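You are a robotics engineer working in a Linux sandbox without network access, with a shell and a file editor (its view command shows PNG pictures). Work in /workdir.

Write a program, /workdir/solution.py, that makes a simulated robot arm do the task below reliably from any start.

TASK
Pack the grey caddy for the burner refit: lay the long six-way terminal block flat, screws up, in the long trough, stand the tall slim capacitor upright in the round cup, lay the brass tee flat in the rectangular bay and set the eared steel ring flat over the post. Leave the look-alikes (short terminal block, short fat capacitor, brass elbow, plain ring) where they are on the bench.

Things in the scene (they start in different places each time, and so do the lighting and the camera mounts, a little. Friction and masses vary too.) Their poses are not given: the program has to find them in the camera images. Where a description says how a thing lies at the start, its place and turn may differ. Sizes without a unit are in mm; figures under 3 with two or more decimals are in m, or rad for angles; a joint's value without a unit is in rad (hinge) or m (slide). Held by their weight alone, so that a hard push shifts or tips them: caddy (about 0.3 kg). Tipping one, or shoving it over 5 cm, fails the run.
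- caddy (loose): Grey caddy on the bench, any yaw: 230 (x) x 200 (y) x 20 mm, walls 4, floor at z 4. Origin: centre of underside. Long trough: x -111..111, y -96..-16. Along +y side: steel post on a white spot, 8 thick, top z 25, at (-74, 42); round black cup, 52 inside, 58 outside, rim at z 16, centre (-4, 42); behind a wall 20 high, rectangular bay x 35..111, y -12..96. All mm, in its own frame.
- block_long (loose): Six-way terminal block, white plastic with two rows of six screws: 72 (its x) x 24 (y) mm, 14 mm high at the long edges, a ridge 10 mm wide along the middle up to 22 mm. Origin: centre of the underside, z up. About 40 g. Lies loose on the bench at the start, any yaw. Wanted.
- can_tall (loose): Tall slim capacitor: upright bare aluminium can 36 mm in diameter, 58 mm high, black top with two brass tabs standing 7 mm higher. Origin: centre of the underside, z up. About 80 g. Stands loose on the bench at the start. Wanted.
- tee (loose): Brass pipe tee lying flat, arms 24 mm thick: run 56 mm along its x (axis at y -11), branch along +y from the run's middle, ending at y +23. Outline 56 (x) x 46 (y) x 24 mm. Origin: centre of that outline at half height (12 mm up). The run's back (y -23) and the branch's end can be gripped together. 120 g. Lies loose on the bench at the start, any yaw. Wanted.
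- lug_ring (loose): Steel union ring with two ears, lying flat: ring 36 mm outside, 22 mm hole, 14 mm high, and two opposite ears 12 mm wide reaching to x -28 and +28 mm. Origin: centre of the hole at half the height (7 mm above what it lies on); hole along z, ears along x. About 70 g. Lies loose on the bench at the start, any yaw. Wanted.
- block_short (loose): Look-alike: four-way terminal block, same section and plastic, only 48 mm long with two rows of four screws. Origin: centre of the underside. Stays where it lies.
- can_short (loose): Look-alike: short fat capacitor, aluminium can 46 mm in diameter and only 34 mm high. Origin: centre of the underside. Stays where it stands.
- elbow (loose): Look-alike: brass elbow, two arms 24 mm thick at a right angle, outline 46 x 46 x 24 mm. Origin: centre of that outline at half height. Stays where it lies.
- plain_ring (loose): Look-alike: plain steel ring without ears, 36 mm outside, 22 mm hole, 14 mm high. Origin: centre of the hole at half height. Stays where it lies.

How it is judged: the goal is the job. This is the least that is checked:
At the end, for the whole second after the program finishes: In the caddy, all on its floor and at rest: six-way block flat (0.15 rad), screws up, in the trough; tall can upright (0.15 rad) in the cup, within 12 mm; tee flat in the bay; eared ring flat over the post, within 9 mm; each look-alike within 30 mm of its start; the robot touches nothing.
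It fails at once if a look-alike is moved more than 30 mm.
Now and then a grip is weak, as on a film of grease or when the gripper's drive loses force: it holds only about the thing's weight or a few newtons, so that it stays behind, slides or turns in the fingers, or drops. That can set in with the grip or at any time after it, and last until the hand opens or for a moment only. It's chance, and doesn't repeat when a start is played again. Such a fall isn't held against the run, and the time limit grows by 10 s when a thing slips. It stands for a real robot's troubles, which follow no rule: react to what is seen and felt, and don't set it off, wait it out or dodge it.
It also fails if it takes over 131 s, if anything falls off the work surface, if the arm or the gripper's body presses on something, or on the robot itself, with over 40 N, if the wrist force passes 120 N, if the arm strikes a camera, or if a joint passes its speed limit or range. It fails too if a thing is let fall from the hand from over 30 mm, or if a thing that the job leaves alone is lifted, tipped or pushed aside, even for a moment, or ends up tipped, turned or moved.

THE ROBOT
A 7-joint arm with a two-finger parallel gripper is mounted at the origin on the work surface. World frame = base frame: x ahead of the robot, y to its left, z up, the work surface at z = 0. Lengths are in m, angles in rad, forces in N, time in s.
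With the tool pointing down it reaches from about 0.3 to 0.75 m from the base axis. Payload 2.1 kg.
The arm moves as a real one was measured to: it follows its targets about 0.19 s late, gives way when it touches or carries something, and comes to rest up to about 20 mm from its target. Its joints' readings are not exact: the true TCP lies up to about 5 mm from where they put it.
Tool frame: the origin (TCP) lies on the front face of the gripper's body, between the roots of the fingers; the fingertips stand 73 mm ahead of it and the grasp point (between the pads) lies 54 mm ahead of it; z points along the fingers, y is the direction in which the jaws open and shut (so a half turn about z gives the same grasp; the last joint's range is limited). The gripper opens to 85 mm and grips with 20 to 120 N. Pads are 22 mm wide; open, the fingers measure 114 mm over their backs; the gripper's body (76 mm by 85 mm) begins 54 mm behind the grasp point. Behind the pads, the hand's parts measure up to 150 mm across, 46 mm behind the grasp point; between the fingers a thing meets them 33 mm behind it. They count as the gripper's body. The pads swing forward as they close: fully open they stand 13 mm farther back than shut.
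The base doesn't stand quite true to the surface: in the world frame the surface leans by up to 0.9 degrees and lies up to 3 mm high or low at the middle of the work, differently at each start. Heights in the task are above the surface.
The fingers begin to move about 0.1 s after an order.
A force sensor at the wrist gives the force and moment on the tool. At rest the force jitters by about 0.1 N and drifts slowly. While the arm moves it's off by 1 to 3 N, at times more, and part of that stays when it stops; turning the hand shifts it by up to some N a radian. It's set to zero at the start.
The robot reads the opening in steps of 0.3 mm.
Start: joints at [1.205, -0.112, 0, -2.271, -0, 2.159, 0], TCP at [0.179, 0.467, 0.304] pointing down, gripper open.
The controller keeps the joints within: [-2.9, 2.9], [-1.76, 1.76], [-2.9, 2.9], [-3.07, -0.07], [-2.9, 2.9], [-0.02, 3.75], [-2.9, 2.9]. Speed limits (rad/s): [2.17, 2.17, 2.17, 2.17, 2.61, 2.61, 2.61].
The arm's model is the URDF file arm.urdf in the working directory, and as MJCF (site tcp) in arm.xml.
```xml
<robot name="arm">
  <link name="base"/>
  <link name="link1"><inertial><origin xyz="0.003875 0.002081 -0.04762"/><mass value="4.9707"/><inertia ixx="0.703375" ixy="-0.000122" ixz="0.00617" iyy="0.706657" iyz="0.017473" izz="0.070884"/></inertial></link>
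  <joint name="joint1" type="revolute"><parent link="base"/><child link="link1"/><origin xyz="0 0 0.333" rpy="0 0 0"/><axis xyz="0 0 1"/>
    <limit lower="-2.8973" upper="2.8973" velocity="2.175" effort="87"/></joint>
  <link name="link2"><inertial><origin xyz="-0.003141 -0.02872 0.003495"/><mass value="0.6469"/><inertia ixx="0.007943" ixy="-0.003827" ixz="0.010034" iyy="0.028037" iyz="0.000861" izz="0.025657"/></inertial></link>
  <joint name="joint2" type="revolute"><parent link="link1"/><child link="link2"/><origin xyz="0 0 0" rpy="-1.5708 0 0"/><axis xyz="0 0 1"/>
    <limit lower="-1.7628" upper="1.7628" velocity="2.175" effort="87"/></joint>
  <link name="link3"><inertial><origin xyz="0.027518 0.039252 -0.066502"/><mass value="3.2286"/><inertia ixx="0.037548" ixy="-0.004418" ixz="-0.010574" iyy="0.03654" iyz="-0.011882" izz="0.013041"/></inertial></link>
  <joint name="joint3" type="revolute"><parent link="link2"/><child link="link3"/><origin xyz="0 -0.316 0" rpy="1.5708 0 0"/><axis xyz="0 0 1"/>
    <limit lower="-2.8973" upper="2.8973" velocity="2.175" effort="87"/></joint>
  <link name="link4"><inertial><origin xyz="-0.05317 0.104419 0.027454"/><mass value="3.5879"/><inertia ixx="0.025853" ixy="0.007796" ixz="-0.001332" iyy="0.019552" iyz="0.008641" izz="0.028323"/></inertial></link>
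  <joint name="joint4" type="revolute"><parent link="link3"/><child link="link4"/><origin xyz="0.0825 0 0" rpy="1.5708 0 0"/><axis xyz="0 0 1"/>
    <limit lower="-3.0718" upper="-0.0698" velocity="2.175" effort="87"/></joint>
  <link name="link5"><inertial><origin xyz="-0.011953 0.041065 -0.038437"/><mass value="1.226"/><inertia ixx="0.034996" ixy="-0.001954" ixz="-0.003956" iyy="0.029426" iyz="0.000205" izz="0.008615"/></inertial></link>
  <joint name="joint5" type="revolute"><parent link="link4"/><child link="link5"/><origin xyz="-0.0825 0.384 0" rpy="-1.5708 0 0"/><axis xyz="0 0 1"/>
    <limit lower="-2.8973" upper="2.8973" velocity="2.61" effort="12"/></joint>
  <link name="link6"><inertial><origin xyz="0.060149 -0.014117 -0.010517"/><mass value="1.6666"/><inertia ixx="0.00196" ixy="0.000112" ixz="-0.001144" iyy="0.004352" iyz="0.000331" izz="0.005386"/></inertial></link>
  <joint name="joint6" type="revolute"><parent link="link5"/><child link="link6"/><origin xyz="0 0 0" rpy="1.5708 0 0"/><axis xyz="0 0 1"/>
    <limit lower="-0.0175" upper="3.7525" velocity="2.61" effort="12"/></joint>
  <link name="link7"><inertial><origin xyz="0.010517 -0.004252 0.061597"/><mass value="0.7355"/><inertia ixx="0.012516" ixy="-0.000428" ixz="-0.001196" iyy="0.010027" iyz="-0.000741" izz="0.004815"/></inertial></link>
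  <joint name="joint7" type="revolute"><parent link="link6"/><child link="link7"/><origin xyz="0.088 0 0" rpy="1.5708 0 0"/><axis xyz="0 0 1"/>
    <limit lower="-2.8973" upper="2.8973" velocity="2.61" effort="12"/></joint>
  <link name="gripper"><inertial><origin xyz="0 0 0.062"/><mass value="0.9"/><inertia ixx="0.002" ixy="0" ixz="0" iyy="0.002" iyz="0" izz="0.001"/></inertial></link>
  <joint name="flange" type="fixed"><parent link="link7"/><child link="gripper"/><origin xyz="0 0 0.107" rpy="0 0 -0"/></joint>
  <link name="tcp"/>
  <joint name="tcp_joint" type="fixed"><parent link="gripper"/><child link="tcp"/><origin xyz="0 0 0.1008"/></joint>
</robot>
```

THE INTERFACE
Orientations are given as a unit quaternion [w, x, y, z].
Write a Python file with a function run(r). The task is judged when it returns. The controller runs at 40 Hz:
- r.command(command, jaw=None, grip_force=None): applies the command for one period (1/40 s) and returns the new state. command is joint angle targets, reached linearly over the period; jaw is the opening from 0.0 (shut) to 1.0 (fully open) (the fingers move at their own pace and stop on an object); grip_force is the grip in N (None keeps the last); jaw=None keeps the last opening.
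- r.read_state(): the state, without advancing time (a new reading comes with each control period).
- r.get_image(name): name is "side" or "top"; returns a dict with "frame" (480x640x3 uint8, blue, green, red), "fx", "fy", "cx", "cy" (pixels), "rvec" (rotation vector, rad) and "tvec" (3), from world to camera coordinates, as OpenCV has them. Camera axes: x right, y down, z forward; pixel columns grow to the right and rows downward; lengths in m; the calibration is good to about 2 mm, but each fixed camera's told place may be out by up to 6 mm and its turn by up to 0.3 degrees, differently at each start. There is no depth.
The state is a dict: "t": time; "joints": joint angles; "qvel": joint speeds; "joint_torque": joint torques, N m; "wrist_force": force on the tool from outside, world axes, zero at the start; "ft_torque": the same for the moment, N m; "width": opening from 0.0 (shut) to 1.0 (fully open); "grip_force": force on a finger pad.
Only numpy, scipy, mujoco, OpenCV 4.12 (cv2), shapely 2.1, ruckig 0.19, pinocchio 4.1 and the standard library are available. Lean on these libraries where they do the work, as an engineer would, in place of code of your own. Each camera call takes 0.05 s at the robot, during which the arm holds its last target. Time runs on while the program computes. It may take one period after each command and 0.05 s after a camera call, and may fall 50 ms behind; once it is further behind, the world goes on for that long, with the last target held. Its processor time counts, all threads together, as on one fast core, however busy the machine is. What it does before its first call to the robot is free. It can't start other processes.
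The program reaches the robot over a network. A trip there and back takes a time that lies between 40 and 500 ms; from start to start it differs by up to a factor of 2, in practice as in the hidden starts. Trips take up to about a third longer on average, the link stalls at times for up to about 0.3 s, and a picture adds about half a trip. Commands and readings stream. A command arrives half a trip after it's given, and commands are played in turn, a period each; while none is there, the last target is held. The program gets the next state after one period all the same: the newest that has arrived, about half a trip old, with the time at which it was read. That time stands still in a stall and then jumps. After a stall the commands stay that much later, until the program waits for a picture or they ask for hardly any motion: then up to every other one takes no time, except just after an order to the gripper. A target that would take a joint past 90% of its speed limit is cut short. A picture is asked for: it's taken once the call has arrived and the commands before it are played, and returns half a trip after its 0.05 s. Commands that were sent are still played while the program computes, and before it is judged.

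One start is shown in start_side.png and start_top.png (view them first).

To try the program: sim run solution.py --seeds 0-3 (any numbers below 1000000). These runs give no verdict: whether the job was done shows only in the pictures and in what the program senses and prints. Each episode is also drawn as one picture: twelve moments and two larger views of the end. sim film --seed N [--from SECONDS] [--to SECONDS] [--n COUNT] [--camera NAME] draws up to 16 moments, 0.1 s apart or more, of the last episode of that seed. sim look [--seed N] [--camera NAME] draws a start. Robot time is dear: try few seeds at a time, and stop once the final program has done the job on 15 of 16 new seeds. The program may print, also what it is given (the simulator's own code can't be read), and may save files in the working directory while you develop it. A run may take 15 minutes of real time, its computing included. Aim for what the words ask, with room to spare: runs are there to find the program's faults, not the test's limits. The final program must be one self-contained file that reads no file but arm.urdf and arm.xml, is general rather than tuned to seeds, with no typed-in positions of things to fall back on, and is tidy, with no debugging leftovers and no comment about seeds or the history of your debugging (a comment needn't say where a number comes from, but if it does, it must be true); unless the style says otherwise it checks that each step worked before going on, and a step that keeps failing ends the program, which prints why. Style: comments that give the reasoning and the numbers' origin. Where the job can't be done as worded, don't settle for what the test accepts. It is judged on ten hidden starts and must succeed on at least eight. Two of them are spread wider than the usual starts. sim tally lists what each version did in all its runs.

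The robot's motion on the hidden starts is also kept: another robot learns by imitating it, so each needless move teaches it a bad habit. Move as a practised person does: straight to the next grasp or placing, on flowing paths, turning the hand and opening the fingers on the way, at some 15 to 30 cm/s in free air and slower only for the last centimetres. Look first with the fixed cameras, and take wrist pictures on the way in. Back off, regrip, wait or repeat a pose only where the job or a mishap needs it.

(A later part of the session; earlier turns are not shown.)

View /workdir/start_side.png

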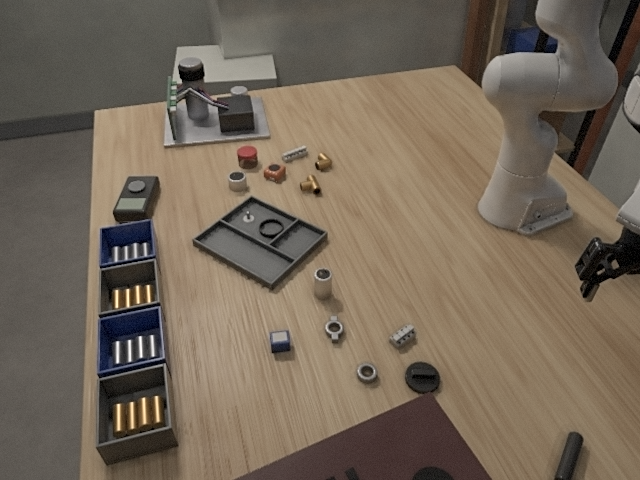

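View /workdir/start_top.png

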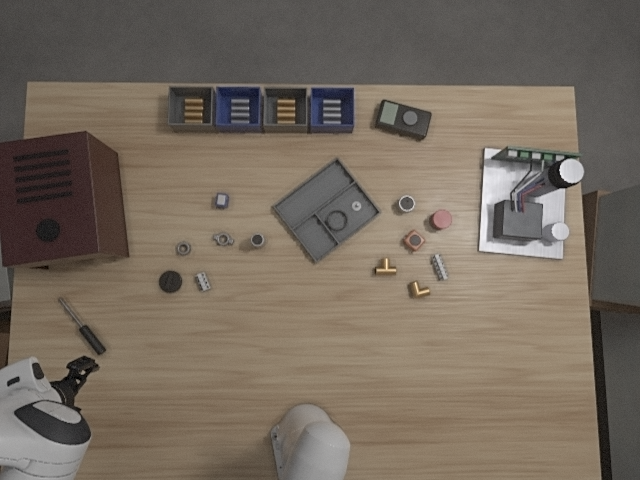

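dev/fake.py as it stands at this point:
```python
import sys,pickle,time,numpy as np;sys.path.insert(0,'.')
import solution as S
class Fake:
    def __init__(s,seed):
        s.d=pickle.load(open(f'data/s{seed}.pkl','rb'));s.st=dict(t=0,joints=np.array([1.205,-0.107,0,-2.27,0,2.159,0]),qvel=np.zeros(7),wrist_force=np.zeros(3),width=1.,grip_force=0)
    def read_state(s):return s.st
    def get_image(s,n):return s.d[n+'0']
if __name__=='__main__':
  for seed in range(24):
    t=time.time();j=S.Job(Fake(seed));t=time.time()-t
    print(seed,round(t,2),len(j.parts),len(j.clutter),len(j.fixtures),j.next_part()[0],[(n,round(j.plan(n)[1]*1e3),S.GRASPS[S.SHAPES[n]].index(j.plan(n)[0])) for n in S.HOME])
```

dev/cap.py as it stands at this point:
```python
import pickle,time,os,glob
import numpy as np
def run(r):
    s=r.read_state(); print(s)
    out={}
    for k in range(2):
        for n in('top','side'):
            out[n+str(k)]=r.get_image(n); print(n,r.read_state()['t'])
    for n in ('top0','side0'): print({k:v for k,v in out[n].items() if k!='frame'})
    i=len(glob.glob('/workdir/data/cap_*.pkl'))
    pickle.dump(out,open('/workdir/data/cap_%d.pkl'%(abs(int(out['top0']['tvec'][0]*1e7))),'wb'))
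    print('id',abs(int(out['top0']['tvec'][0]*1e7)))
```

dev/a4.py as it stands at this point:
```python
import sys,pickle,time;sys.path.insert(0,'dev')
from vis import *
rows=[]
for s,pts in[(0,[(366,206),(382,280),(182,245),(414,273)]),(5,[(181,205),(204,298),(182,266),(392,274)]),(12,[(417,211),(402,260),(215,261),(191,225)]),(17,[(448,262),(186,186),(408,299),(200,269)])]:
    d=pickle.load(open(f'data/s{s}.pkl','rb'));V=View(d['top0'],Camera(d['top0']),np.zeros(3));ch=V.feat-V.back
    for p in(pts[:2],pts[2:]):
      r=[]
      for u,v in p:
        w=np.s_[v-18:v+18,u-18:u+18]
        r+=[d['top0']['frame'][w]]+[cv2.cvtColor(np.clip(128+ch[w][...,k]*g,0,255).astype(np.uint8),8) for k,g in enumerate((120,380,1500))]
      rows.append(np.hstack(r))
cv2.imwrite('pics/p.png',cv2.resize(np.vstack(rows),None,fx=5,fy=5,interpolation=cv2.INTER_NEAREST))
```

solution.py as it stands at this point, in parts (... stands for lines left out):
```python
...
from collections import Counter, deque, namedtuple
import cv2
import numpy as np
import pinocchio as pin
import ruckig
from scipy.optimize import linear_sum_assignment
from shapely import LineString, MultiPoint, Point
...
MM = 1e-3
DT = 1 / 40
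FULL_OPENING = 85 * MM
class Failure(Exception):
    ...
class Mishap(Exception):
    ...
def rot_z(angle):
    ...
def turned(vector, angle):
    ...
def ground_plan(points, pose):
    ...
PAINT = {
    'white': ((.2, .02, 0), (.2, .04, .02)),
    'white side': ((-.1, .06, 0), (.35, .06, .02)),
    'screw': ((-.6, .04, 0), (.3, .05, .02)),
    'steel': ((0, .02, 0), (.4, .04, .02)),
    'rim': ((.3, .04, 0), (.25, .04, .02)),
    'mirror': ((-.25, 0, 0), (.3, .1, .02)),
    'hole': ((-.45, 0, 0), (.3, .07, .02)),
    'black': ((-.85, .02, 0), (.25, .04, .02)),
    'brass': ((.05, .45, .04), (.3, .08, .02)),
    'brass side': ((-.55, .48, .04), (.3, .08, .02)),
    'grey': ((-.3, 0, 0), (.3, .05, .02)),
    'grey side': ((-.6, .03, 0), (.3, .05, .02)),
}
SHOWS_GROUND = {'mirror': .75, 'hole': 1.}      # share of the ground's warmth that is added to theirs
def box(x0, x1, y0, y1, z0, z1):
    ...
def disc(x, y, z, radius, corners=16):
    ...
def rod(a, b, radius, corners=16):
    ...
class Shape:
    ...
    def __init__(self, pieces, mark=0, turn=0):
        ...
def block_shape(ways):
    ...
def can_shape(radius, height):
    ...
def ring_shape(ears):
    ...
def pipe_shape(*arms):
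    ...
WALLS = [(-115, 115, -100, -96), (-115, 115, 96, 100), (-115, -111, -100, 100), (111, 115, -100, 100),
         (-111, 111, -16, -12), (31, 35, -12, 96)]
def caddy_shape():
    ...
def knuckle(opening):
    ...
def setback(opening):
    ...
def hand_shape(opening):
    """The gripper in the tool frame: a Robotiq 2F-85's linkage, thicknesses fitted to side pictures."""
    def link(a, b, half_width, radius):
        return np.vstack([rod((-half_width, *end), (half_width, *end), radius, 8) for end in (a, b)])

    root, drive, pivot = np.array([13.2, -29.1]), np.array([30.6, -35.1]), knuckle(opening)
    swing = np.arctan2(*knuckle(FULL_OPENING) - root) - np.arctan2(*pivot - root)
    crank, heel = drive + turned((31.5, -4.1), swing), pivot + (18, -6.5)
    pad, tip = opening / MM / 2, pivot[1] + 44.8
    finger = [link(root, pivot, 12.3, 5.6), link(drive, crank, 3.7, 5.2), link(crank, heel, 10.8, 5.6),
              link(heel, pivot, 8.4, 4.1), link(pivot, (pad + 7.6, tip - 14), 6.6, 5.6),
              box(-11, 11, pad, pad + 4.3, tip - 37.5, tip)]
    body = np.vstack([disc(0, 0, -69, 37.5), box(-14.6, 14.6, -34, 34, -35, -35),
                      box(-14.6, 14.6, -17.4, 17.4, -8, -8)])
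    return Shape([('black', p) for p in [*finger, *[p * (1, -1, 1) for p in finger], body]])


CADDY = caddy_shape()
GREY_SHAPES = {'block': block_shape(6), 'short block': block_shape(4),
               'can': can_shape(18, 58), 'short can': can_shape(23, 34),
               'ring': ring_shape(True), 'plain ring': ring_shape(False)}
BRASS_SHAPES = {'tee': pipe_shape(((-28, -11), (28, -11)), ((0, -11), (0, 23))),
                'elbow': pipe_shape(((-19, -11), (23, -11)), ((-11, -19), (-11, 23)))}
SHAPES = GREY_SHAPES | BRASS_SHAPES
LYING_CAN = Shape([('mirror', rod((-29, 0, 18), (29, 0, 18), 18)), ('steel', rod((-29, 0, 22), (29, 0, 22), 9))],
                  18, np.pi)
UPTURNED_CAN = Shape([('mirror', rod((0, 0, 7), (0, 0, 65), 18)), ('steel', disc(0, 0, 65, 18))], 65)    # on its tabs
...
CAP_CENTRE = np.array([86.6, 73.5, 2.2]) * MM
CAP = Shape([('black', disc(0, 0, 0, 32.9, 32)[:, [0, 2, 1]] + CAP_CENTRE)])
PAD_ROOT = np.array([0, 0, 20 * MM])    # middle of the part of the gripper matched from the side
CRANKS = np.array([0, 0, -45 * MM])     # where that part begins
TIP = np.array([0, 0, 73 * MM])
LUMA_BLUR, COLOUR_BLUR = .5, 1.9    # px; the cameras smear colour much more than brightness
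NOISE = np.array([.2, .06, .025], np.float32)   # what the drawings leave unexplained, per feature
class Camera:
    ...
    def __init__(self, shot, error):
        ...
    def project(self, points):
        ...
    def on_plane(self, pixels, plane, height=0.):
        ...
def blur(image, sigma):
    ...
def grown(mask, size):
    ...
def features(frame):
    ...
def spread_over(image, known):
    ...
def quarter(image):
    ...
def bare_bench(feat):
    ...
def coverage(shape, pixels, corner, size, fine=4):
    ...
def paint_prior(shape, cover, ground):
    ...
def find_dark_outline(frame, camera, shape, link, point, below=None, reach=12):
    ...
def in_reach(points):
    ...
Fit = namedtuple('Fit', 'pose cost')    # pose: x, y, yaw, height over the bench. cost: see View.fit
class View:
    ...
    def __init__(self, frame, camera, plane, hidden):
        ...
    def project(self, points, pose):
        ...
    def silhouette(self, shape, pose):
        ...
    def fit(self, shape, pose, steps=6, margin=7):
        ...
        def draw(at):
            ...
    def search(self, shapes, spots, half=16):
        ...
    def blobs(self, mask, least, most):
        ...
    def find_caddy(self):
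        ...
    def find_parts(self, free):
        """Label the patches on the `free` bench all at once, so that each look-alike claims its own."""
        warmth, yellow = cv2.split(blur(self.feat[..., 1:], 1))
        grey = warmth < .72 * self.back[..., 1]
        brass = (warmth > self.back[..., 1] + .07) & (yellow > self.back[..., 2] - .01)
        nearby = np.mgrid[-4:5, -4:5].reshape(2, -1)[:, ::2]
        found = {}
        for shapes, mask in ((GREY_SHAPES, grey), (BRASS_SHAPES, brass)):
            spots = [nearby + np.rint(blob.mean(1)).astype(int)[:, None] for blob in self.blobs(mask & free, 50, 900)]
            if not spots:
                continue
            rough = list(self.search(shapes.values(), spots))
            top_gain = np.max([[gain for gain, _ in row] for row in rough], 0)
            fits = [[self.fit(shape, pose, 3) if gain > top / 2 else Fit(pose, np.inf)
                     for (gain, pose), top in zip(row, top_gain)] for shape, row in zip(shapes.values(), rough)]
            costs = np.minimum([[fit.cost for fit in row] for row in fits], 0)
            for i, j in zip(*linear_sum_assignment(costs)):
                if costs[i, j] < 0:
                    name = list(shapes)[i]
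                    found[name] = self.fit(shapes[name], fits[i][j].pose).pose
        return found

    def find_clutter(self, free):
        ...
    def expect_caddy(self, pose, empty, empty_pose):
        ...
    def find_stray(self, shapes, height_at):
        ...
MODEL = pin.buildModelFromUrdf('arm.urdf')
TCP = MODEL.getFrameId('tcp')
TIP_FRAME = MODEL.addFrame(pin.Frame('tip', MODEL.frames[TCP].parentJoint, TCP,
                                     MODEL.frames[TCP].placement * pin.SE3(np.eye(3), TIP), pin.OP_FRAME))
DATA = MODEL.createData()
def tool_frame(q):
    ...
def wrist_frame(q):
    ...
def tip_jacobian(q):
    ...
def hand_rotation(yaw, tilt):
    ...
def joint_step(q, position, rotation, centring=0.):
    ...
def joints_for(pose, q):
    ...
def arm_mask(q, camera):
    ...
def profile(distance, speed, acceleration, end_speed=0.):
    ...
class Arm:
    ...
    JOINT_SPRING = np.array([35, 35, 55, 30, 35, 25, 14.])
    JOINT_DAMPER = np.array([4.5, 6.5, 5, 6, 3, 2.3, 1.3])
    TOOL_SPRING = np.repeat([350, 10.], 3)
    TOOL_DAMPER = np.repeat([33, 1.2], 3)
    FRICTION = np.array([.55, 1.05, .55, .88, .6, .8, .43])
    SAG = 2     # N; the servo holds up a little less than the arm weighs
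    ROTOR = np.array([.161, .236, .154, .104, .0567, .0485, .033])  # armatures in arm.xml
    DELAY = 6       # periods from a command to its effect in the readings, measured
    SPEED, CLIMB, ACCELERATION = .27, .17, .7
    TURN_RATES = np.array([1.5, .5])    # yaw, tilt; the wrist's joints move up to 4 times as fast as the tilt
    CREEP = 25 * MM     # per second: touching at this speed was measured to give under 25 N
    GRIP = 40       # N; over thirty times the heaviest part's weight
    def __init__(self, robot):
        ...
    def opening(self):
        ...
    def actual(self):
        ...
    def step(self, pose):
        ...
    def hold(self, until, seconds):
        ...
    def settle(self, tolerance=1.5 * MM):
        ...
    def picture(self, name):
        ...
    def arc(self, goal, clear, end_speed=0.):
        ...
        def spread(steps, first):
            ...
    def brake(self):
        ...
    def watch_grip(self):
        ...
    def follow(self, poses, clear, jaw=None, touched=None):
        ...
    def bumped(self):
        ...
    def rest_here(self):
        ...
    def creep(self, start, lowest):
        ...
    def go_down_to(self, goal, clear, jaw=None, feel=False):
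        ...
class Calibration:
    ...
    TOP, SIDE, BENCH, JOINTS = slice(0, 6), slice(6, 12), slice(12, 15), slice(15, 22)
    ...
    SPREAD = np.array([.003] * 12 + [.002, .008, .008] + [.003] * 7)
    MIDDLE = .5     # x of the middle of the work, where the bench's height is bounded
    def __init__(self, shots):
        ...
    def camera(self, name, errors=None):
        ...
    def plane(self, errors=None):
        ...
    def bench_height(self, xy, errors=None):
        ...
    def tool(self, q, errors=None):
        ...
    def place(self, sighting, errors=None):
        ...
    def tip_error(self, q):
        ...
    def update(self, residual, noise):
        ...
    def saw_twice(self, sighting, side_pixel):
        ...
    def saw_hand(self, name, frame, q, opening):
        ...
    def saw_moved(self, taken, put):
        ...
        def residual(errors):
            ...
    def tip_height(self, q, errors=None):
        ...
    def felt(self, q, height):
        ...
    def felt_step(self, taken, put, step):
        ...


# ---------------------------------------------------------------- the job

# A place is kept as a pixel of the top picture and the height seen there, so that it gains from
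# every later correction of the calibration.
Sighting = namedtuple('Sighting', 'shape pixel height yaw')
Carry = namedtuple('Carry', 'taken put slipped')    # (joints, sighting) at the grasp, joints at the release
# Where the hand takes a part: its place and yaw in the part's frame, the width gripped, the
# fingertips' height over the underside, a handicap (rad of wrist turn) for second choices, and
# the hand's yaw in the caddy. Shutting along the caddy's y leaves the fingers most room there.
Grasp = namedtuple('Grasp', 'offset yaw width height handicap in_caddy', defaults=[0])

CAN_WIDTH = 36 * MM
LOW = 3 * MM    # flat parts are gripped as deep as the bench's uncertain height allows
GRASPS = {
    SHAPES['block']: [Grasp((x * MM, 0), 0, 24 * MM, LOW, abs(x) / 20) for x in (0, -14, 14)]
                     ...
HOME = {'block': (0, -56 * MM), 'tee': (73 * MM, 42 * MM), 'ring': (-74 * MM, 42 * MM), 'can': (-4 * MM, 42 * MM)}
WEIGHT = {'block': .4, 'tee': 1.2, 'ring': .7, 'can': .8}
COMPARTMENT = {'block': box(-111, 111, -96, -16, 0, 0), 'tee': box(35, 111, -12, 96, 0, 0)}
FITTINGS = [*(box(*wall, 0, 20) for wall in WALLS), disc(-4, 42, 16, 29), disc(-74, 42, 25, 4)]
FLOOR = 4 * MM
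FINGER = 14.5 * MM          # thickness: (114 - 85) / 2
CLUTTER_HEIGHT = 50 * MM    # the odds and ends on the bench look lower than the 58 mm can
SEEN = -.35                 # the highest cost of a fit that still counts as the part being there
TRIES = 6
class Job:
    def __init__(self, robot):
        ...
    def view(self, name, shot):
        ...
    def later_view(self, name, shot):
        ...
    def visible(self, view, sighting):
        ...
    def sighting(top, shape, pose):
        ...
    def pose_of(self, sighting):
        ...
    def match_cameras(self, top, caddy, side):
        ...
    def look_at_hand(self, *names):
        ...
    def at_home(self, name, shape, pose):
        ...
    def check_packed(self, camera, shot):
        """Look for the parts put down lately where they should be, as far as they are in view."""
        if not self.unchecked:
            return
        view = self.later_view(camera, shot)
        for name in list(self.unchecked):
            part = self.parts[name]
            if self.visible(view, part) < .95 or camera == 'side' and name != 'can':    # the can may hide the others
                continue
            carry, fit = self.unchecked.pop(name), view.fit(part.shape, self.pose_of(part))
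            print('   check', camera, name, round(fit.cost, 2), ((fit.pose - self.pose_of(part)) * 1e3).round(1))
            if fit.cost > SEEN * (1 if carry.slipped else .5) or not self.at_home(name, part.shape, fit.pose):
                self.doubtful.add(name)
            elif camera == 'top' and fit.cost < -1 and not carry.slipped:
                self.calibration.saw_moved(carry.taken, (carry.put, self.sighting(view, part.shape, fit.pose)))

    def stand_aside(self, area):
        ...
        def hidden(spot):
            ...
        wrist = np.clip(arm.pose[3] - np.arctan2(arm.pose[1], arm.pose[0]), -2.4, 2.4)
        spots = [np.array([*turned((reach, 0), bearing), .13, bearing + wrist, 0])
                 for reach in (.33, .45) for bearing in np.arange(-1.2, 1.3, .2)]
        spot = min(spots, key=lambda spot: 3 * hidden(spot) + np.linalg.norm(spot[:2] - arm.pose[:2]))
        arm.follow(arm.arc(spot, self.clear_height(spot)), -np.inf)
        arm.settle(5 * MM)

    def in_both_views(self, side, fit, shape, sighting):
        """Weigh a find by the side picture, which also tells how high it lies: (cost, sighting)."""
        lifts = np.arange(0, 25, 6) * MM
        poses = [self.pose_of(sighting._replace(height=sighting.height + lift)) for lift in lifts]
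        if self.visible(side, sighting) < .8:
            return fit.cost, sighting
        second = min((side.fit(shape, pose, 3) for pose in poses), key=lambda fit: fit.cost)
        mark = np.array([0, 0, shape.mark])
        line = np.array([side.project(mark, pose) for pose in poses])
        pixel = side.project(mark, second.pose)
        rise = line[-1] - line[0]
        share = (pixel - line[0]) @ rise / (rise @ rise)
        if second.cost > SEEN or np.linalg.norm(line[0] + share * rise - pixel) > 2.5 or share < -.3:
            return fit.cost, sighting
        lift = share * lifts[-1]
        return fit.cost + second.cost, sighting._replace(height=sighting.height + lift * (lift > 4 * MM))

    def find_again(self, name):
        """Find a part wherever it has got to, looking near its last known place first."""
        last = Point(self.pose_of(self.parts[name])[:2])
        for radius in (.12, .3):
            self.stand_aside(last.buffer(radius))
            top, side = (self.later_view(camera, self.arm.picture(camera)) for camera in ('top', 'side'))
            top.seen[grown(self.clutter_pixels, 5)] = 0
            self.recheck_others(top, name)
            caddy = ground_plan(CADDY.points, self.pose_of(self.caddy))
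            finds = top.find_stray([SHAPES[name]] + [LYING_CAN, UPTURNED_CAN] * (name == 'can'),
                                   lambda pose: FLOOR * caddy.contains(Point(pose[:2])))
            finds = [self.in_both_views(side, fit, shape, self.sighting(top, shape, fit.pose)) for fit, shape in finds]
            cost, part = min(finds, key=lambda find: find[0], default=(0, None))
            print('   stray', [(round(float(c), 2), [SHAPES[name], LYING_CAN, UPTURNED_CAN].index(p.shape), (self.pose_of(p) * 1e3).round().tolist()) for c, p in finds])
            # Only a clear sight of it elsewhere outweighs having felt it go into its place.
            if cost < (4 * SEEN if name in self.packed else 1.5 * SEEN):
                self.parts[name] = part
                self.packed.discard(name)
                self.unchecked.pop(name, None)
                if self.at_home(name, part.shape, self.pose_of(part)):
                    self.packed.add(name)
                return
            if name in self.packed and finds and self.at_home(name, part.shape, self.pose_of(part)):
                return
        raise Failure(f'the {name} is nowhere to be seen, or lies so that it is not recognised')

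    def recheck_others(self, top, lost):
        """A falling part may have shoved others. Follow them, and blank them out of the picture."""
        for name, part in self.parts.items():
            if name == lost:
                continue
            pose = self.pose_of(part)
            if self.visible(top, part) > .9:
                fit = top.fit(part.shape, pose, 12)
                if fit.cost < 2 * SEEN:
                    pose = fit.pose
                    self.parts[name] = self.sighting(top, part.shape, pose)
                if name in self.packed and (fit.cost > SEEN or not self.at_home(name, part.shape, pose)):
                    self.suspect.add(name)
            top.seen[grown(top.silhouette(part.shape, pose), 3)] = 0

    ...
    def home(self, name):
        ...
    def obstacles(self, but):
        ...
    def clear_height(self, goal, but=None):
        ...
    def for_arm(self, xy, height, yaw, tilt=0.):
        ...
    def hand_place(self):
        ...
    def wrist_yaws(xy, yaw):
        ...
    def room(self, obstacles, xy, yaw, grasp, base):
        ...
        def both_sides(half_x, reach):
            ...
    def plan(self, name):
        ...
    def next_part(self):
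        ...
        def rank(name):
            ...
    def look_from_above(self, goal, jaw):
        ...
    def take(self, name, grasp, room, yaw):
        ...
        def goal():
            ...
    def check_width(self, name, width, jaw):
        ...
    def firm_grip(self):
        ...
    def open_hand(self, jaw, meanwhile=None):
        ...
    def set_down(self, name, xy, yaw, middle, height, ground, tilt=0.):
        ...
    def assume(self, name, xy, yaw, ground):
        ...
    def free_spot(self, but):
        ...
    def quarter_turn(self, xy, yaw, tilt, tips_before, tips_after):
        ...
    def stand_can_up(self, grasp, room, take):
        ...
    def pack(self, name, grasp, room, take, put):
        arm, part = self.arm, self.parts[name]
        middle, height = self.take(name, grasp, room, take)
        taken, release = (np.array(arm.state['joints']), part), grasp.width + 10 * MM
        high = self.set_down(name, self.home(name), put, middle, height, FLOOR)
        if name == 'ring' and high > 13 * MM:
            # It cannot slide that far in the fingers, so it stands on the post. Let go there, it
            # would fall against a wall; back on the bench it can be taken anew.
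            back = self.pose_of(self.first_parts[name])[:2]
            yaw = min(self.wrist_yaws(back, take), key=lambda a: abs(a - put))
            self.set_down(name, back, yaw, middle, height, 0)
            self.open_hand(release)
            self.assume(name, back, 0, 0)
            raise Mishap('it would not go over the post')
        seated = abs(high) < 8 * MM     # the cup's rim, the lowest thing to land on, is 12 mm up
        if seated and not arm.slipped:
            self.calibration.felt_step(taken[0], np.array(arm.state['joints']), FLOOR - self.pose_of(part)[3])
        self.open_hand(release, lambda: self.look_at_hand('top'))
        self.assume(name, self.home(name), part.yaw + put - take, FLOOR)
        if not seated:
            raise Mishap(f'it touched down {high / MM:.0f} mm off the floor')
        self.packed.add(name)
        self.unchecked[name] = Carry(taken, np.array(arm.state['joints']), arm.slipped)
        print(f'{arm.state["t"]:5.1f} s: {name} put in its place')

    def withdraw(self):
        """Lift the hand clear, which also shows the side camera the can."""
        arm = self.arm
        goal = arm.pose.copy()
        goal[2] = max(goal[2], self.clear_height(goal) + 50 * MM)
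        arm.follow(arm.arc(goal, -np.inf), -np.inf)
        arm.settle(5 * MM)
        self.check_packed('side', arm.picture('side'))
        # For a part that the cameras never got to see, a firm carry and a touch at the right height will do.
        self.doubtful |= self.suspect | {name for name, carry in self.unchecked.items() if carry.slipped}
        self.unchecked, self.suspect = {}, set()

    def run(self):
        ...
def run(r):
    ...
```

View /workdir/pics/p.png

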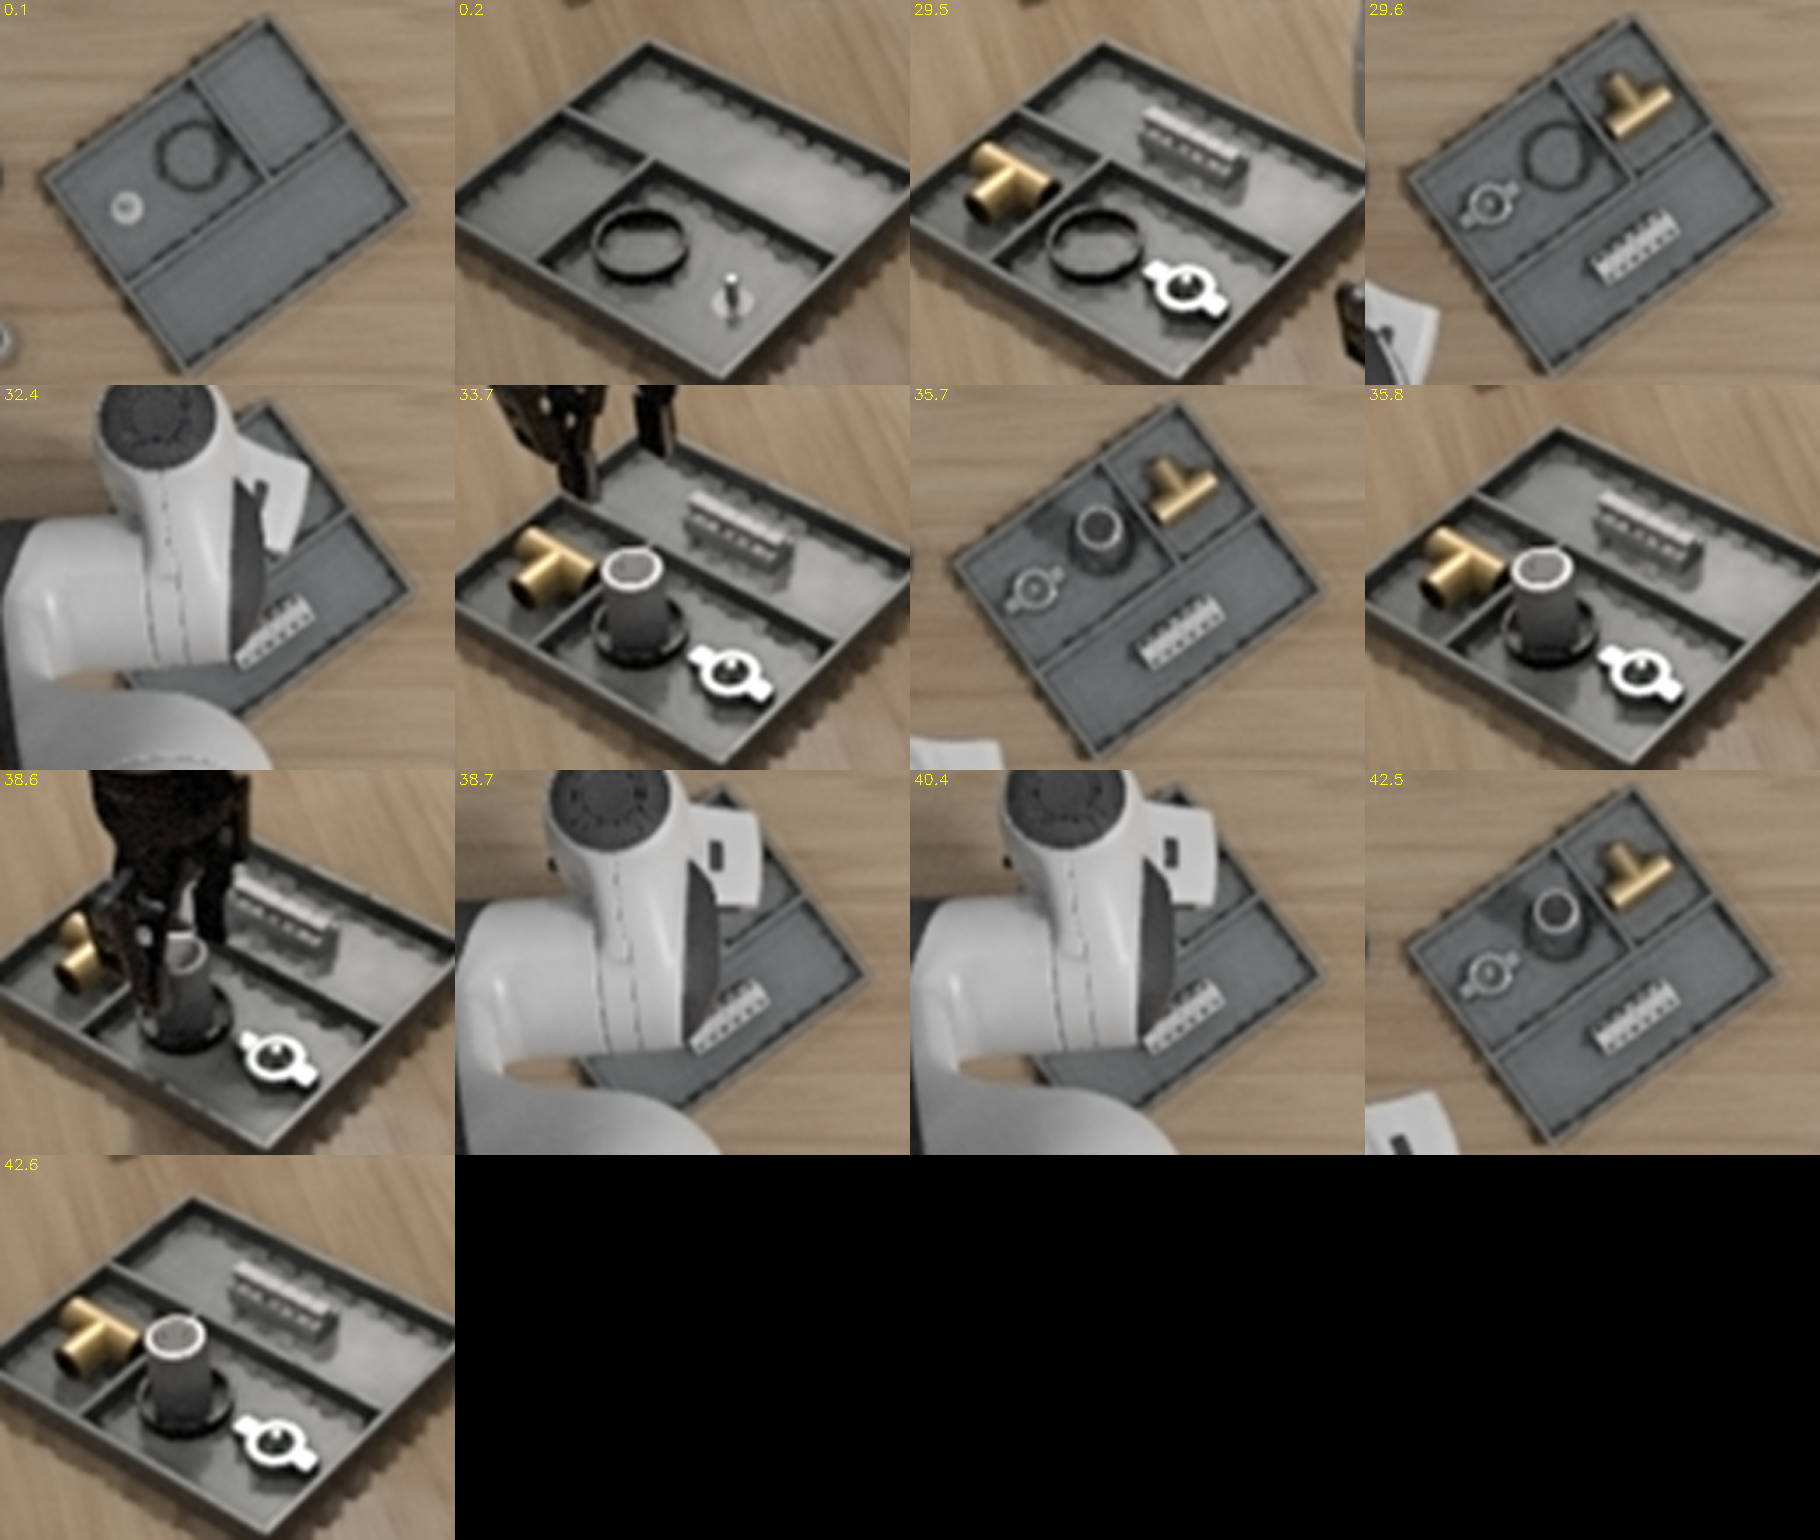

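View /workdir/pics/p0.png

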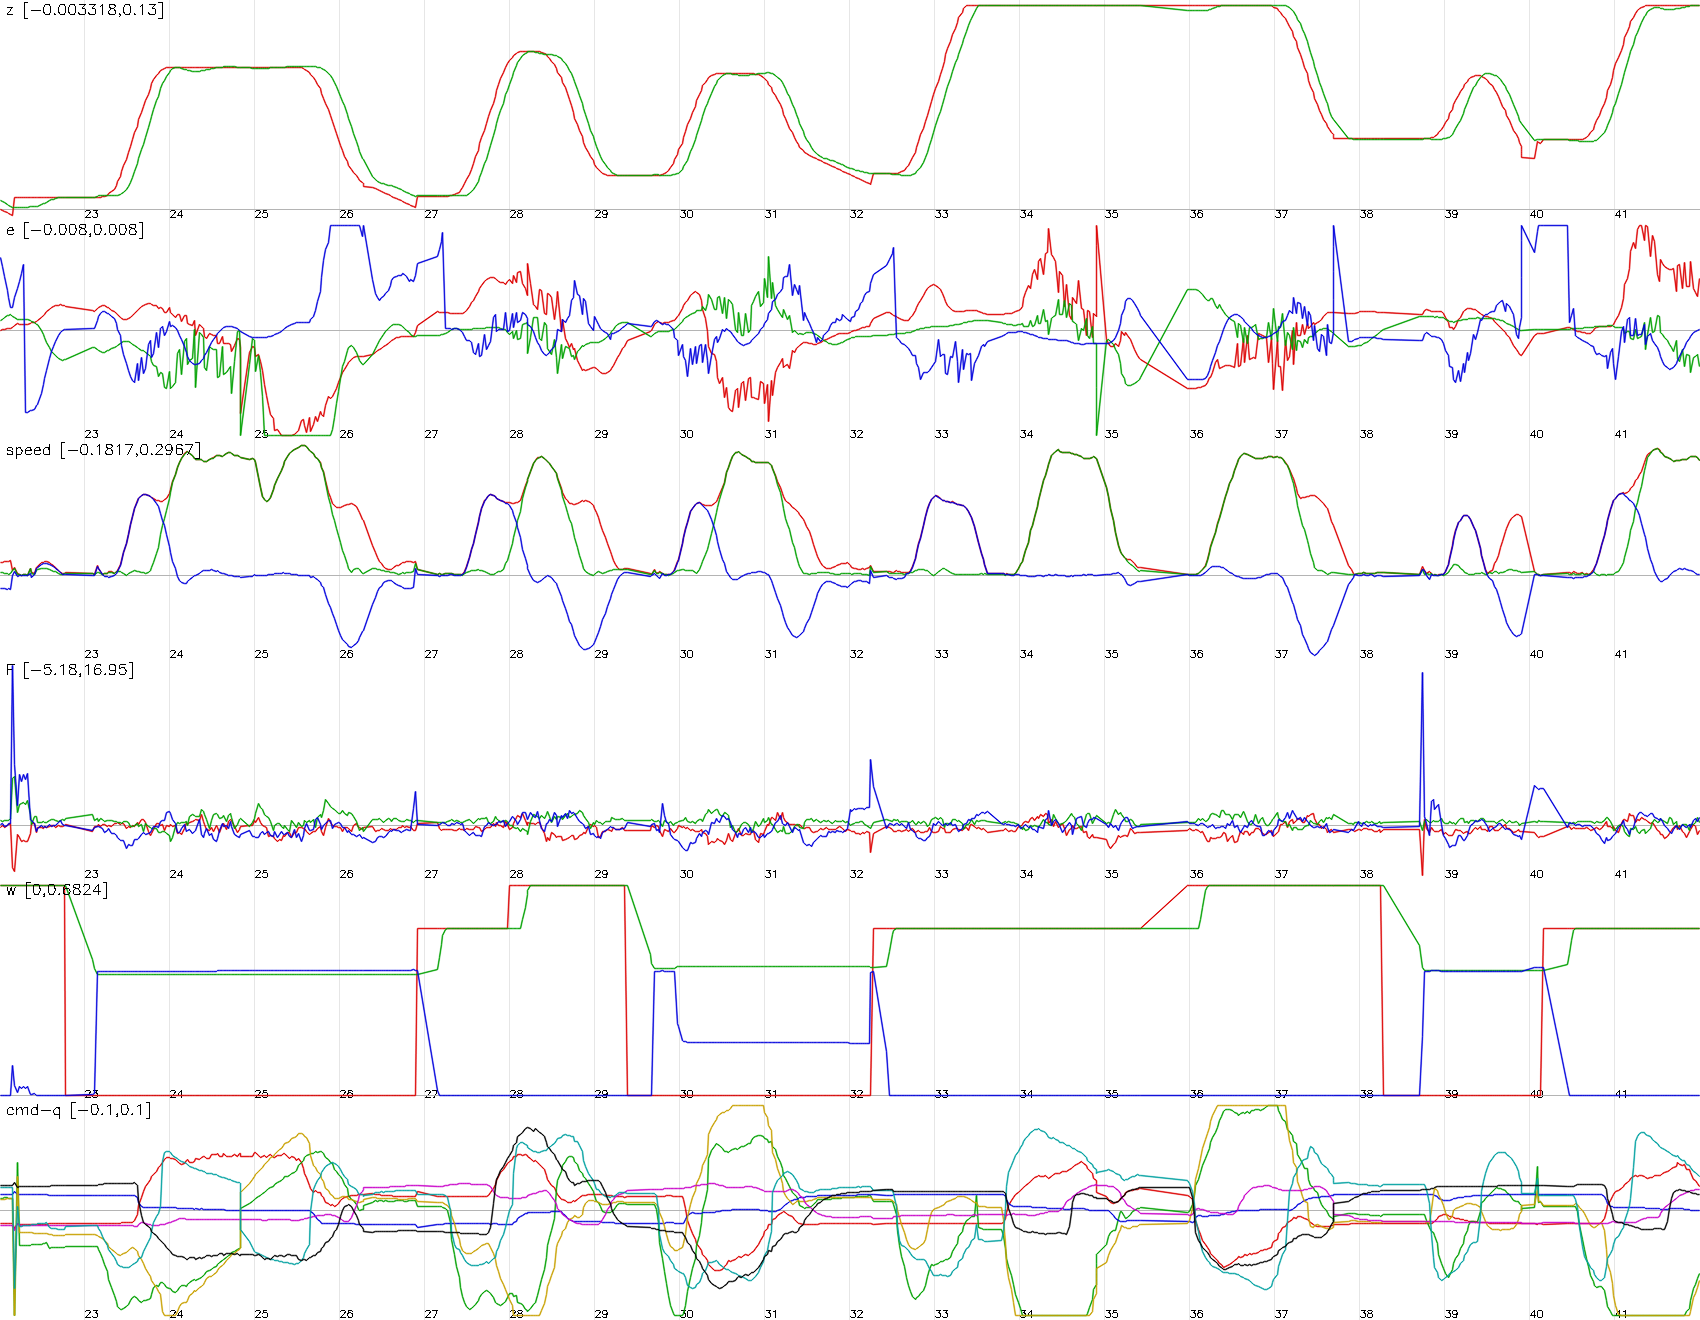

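```bash
cd /workdir; python - <<'E'
exec(open('dev/ed.py').read())
cut("    def in_both_views","    def find_again",'''    def in_both_views(self, side, cost, sighting):
        """Weigh a find by the side picture, which also tells if it lies on top of something."""
        if self.visible(side, sighting) < .8:
            return cost, sighting
        shape, fits = sighting.shape, []
        for lift in np.arange(0, 25, 4) * MM:
            raised = sighting._replace(height=sighting.height + lift)
            start = self.pose_of(raised)
            fit = side.fit(shape, start, 2)
            if np.linalg.norm((fit.pose - start)[:2]) < 4 * MM:
                # Glare can make a false height look good, so lying on the ground gets a head start.
                fits.append((cost + min(fit.cost + (lift > 4 * MM), 0), raised))
        return min([(cost, sighting), *fits], key=lambda find: find[0])

''')
rep("""            finds = top.find_stray([SHAPES[name]] + [LYING_CAN, UPTURNED_CAN] * (name == 'can'),
                                   lambda pose: FLOOR * caddy.contains(Point(pose[:2])))
            finds = [self.in_both_views(side, fit, shape, self.sighting(top, shape, fit.pose)) for fit, shape in finds]
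""","""            finds = [(fit.cost, self.sighting(top, shape, fit.pose)) for fit, shape in
                     top.find_stray(shapes, lambda pose: FLOOR * caddy.contains(Point(pose[:2])))]
            if not seated:
                finds = [self.in_both_views(side, *find) for find in finds]
""")
rep("""        last = Point(self.pose_of(self.parts[name])[:2])
""","""        last, seated = Point(self.pose_of(self.parts[name])[:2]), name in self.packed
        shapes = [SHAPES[name]]
        if name == 'can':
            shapes += [LYING_CAN] if seated else [LYING_CAN, UPTURNED_CAN]
""")
cut("            # Only a clear sight","    def recheck_others",'''            at_home = finds and self.at_home(name, part.shape, self.pose_of(part))
            # Only a clear sight of it elsewhere outweighs having felt it go into its place.
            if cost < (SEEN if at_home else 3 * SEEN if seated else 1.5 * SEEN):
                self.parts[name] = part
                self.unchecked.pop(name, None)
                self.packed = self.packed | {name} if at_home else self.packed - {name}
                return
        raise Failure(f'the {name} is nowhere to be seen, or lies so that it is not recognised')

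''')
rep("seated = abs(high) < 8 * MM     # the cup's rim, the lowest thing to land on, is 12 mm up","""# The cup's rim, the lowest thing to land on, is 12 mm up. A part that was seen raised may
        # have been gripped higher than thought.
        seated = -8 * MM < high < 8 * MM + max(0, self.pose_of(part)[3] - FLOOR)""")
rep("if seated and not arm.slipped:","if seated and not arm.slipped and part is self.first_parts[name]:")
rep("Carry(taken, np.array(arm.state['joints']), arm.slipped)","Carry(taken, np.array(arm.state['joints']),\n                                     arm.slipped or part is not self.first_parts[name])")
s=s.replace("'taken put slipped')    # (joints, sighting) at the grasp, joints at the release","'taken put troubled')   # (joints, sighting) at the grasp; joints at the release").replace("carry.slipped","carry.troubled")
rep("return Shape([('black', p) for p in [*finger, *[p * (1, -1, 1) for p in finger], body]])","""# Touches on the bench showed the dark outline to lie 1.3 mm behind this.
    return Shape([('black', p - (0, 0, 1.3 * MM)) for p in [*finger, *[p * (1, -1, 1) for p in finger], body]])""")
rep("self.visible(view, part) < .95","self.visible(view, part) < .9")
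rep("self.clear_height(goal) + 50 * MM","self.clear_height(goal) + 60 * MM")
save()
E
cat > dev/cap2.py <<'E'
import pickle
def run(r):
    out={n+'0':r.get_image(n) for n in('top','side')};i=abs(int(out['top0']['tvec'][0]*1e7))
    pickle.dump(out,open('/workdir/data/cap_%d.pkl'%i,'wb'));print('id',i)
E
sim run dev/cap2.py --seeds 24-83 | grep -E "^seed|id " > data/ids.txt; python - <<'E'
import os,re
for s,i in re.findall(r'seed (\d+):.*?id (\d+)',open('data/ids.txt').read(),re.S): os.rename(f'data/cap_{i}.pkl',f'data/s{s}.pkl')
E
cat > dev/marg.py <<'E'
import sys;sys.path[:0]=['dev','.']
import types,numpy as np,cv2,pickle
from fake import Fake
src=open('solution.py').read().replace("            for i, j in zip(*linear_sum_assignment(costs)):","""            base=costs[linear_sum_assignment(costs)].sum()
            for i, j in zip(*linear_sum_assignment(costs)):
                c2=costs.copy();c2[i,j]=0;M[list(shapes)[i]]=(costs[i,j],c2[linear_sum_assignment(c2)].sum()-base)""")
S=types.ModuleType('S');exec(src,S.__dict__);ims=[]
for seed in range(int(sys.argv[1]),int(sys.argv[2])):
    S.M={};f=Fake(seed)
    try:j=S.Job(f)
    except S.Failure as e: print(seed,'FAIL',e);continue
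    rooms={n:round(j.plan(n)[1]*1e3) for n in S.HOME};w=min(S.M[n][1] for n in S.HOME)
    if w<.7 or len(j.parts)<8 or min(rooms.values())<10: print(seed,len(j.parts),{n:np.round(np.float64(v),2).tolist() for n,v in S.M.items() if v[1]<.7},rooms)
    c=j.calibration.camera('top');row=[]
    for n in S.HOME:
        p=j.parts[n];im=cv2.resize(cv2.getRectSubPix(f.d['top0']['frame'],(33,33),tuple(p.pixel)),None,fx=3,fy=3,interpolation=2);v=j.first_views['top'];pose=np.r_[v.camera.on_plane(p.pixel,v.plane,p.height)[:2],p.yaw,0]
        for _,part in p.shape.pieces[:2] if n!='can' else p.shape.pieces[1:2]:
            for q in cv2.convexHull(((v.project(p.shape.points[part],pose)-p.pixel+16)*3+1).round().astype(np.int32))[:,0]:cv2.circle(im,tuple(q),1,(0,255,0),-1)
        row.append(im)
    im=np.hstack(row);cv2.putText(im,str(seed),(1,10),0,.4,(0,0,255));ims.append(im)
ims+=[ims[0]*0]*(-len(ims)%4);cv2.imwrite(f'pics/mg{sys.argv[1]}.png',np.vstack([np.hstack(ims[i:i+4]) for i in range(0,len(ims),4)]))
E
export OPENBLAS_NUM_THREADS=1; python dev/marg.py 0 24 & python dev/marg.py 24 84; wait
```

View /workdir/pics/mg24.png

```text
3 8 {'tee': [-1.79, 0.69], 'elbow': [-1.05, 0.69]} {'block': 35, 'tee': 42, 'ring': 17, 'can': 54}
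7 8 {'tee': [-1.53, 0.47], 'elbow': [-1.47, 0.47]} {'block': 37, 'tee': 41, 'ring': 6, 'can': 20}
12 8 {'tee': [-1.14, 0.48], 'elbow': [-0.71, 0.48]} {'block': 34, 'tee': 10, 'ring': 15, 'can': 18}
15 8 {'can': [-2.06, 0.65], 'short can': [-2.38, 0.6], 'plain ring': [-2.02, 0.65]} {'block': 62, 'tee': 9, 'ring': 23, 'can': 25}
19 8 {'can': [-2.23, 0.64], 'plain ring': [-1.71, 0.64]} {'block': 89, 'tee': 27, 'ring': 41, 'can': 16}
23 8 {} {'block': 45, 'tee': 41, 'ring': 5, 'can': 36}
25 8 {'ring': [-2.1, 0.64]} {'block': 37, 'tee': 70, 'ring': 55, 'can': 25}
32 8 {'can': [-1.06, 0.52]} {'block': 13, 'tee': 12, 'ring': 20, 'can': 49}
44 8 {} {'block': 25, 'tee': 5, 'ring': 39, 'can': 104}
46 8 {} {'block': 56, 'tee': 93, 'ring': 9, 'can': 46}
47 8 {} {'block': 9, 'tee': 36, 'ring': 18, 'can': 60}
56 8 {} {'block': 52, 'tee': 7, 'ring': 48, 'can': 16}
59 8 {'tee': [-1.47, 0.58], 'elbow': [-0.85, 0.58]} {'block': 31, 'tee': 52, 'ring': 27, 'can': 32}
60 8 {'can': [-2.13, 0.39], 'short can': [-2.3, 0.58], 'ring': [-2.03, 0.43], 'plain ring': [-1.52, 0.12]} {'block': 19, 'tee': 81, 'ring': 38, 'can': 33}
66 8 {} {'block': 80, 'tee': 5, 'ring': 72, 'can': 56}
68 8 {'short can': [-2.39, 0.67]} {'block': 12, 'tee': 9, 'ring': 46, 'can': 54}
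70 8 {'can': [-2.34, 0.44], 'ring': [-2.07, 0.36], 'plain ring': [-1.28, 0.36]} {'block': 58, 'tee': 31, 'ring': 30, 'can': 44}
72 8 {'can': [-1.53, 0.35], 'plain ring': [-2.15, 0.64]} {'block': 32, 'tee': 51, 'ring': 18, 'can': 25}
77 8 {} {'block': 86, 'tee': 72, 'ring': 6, 'can': 18}
```

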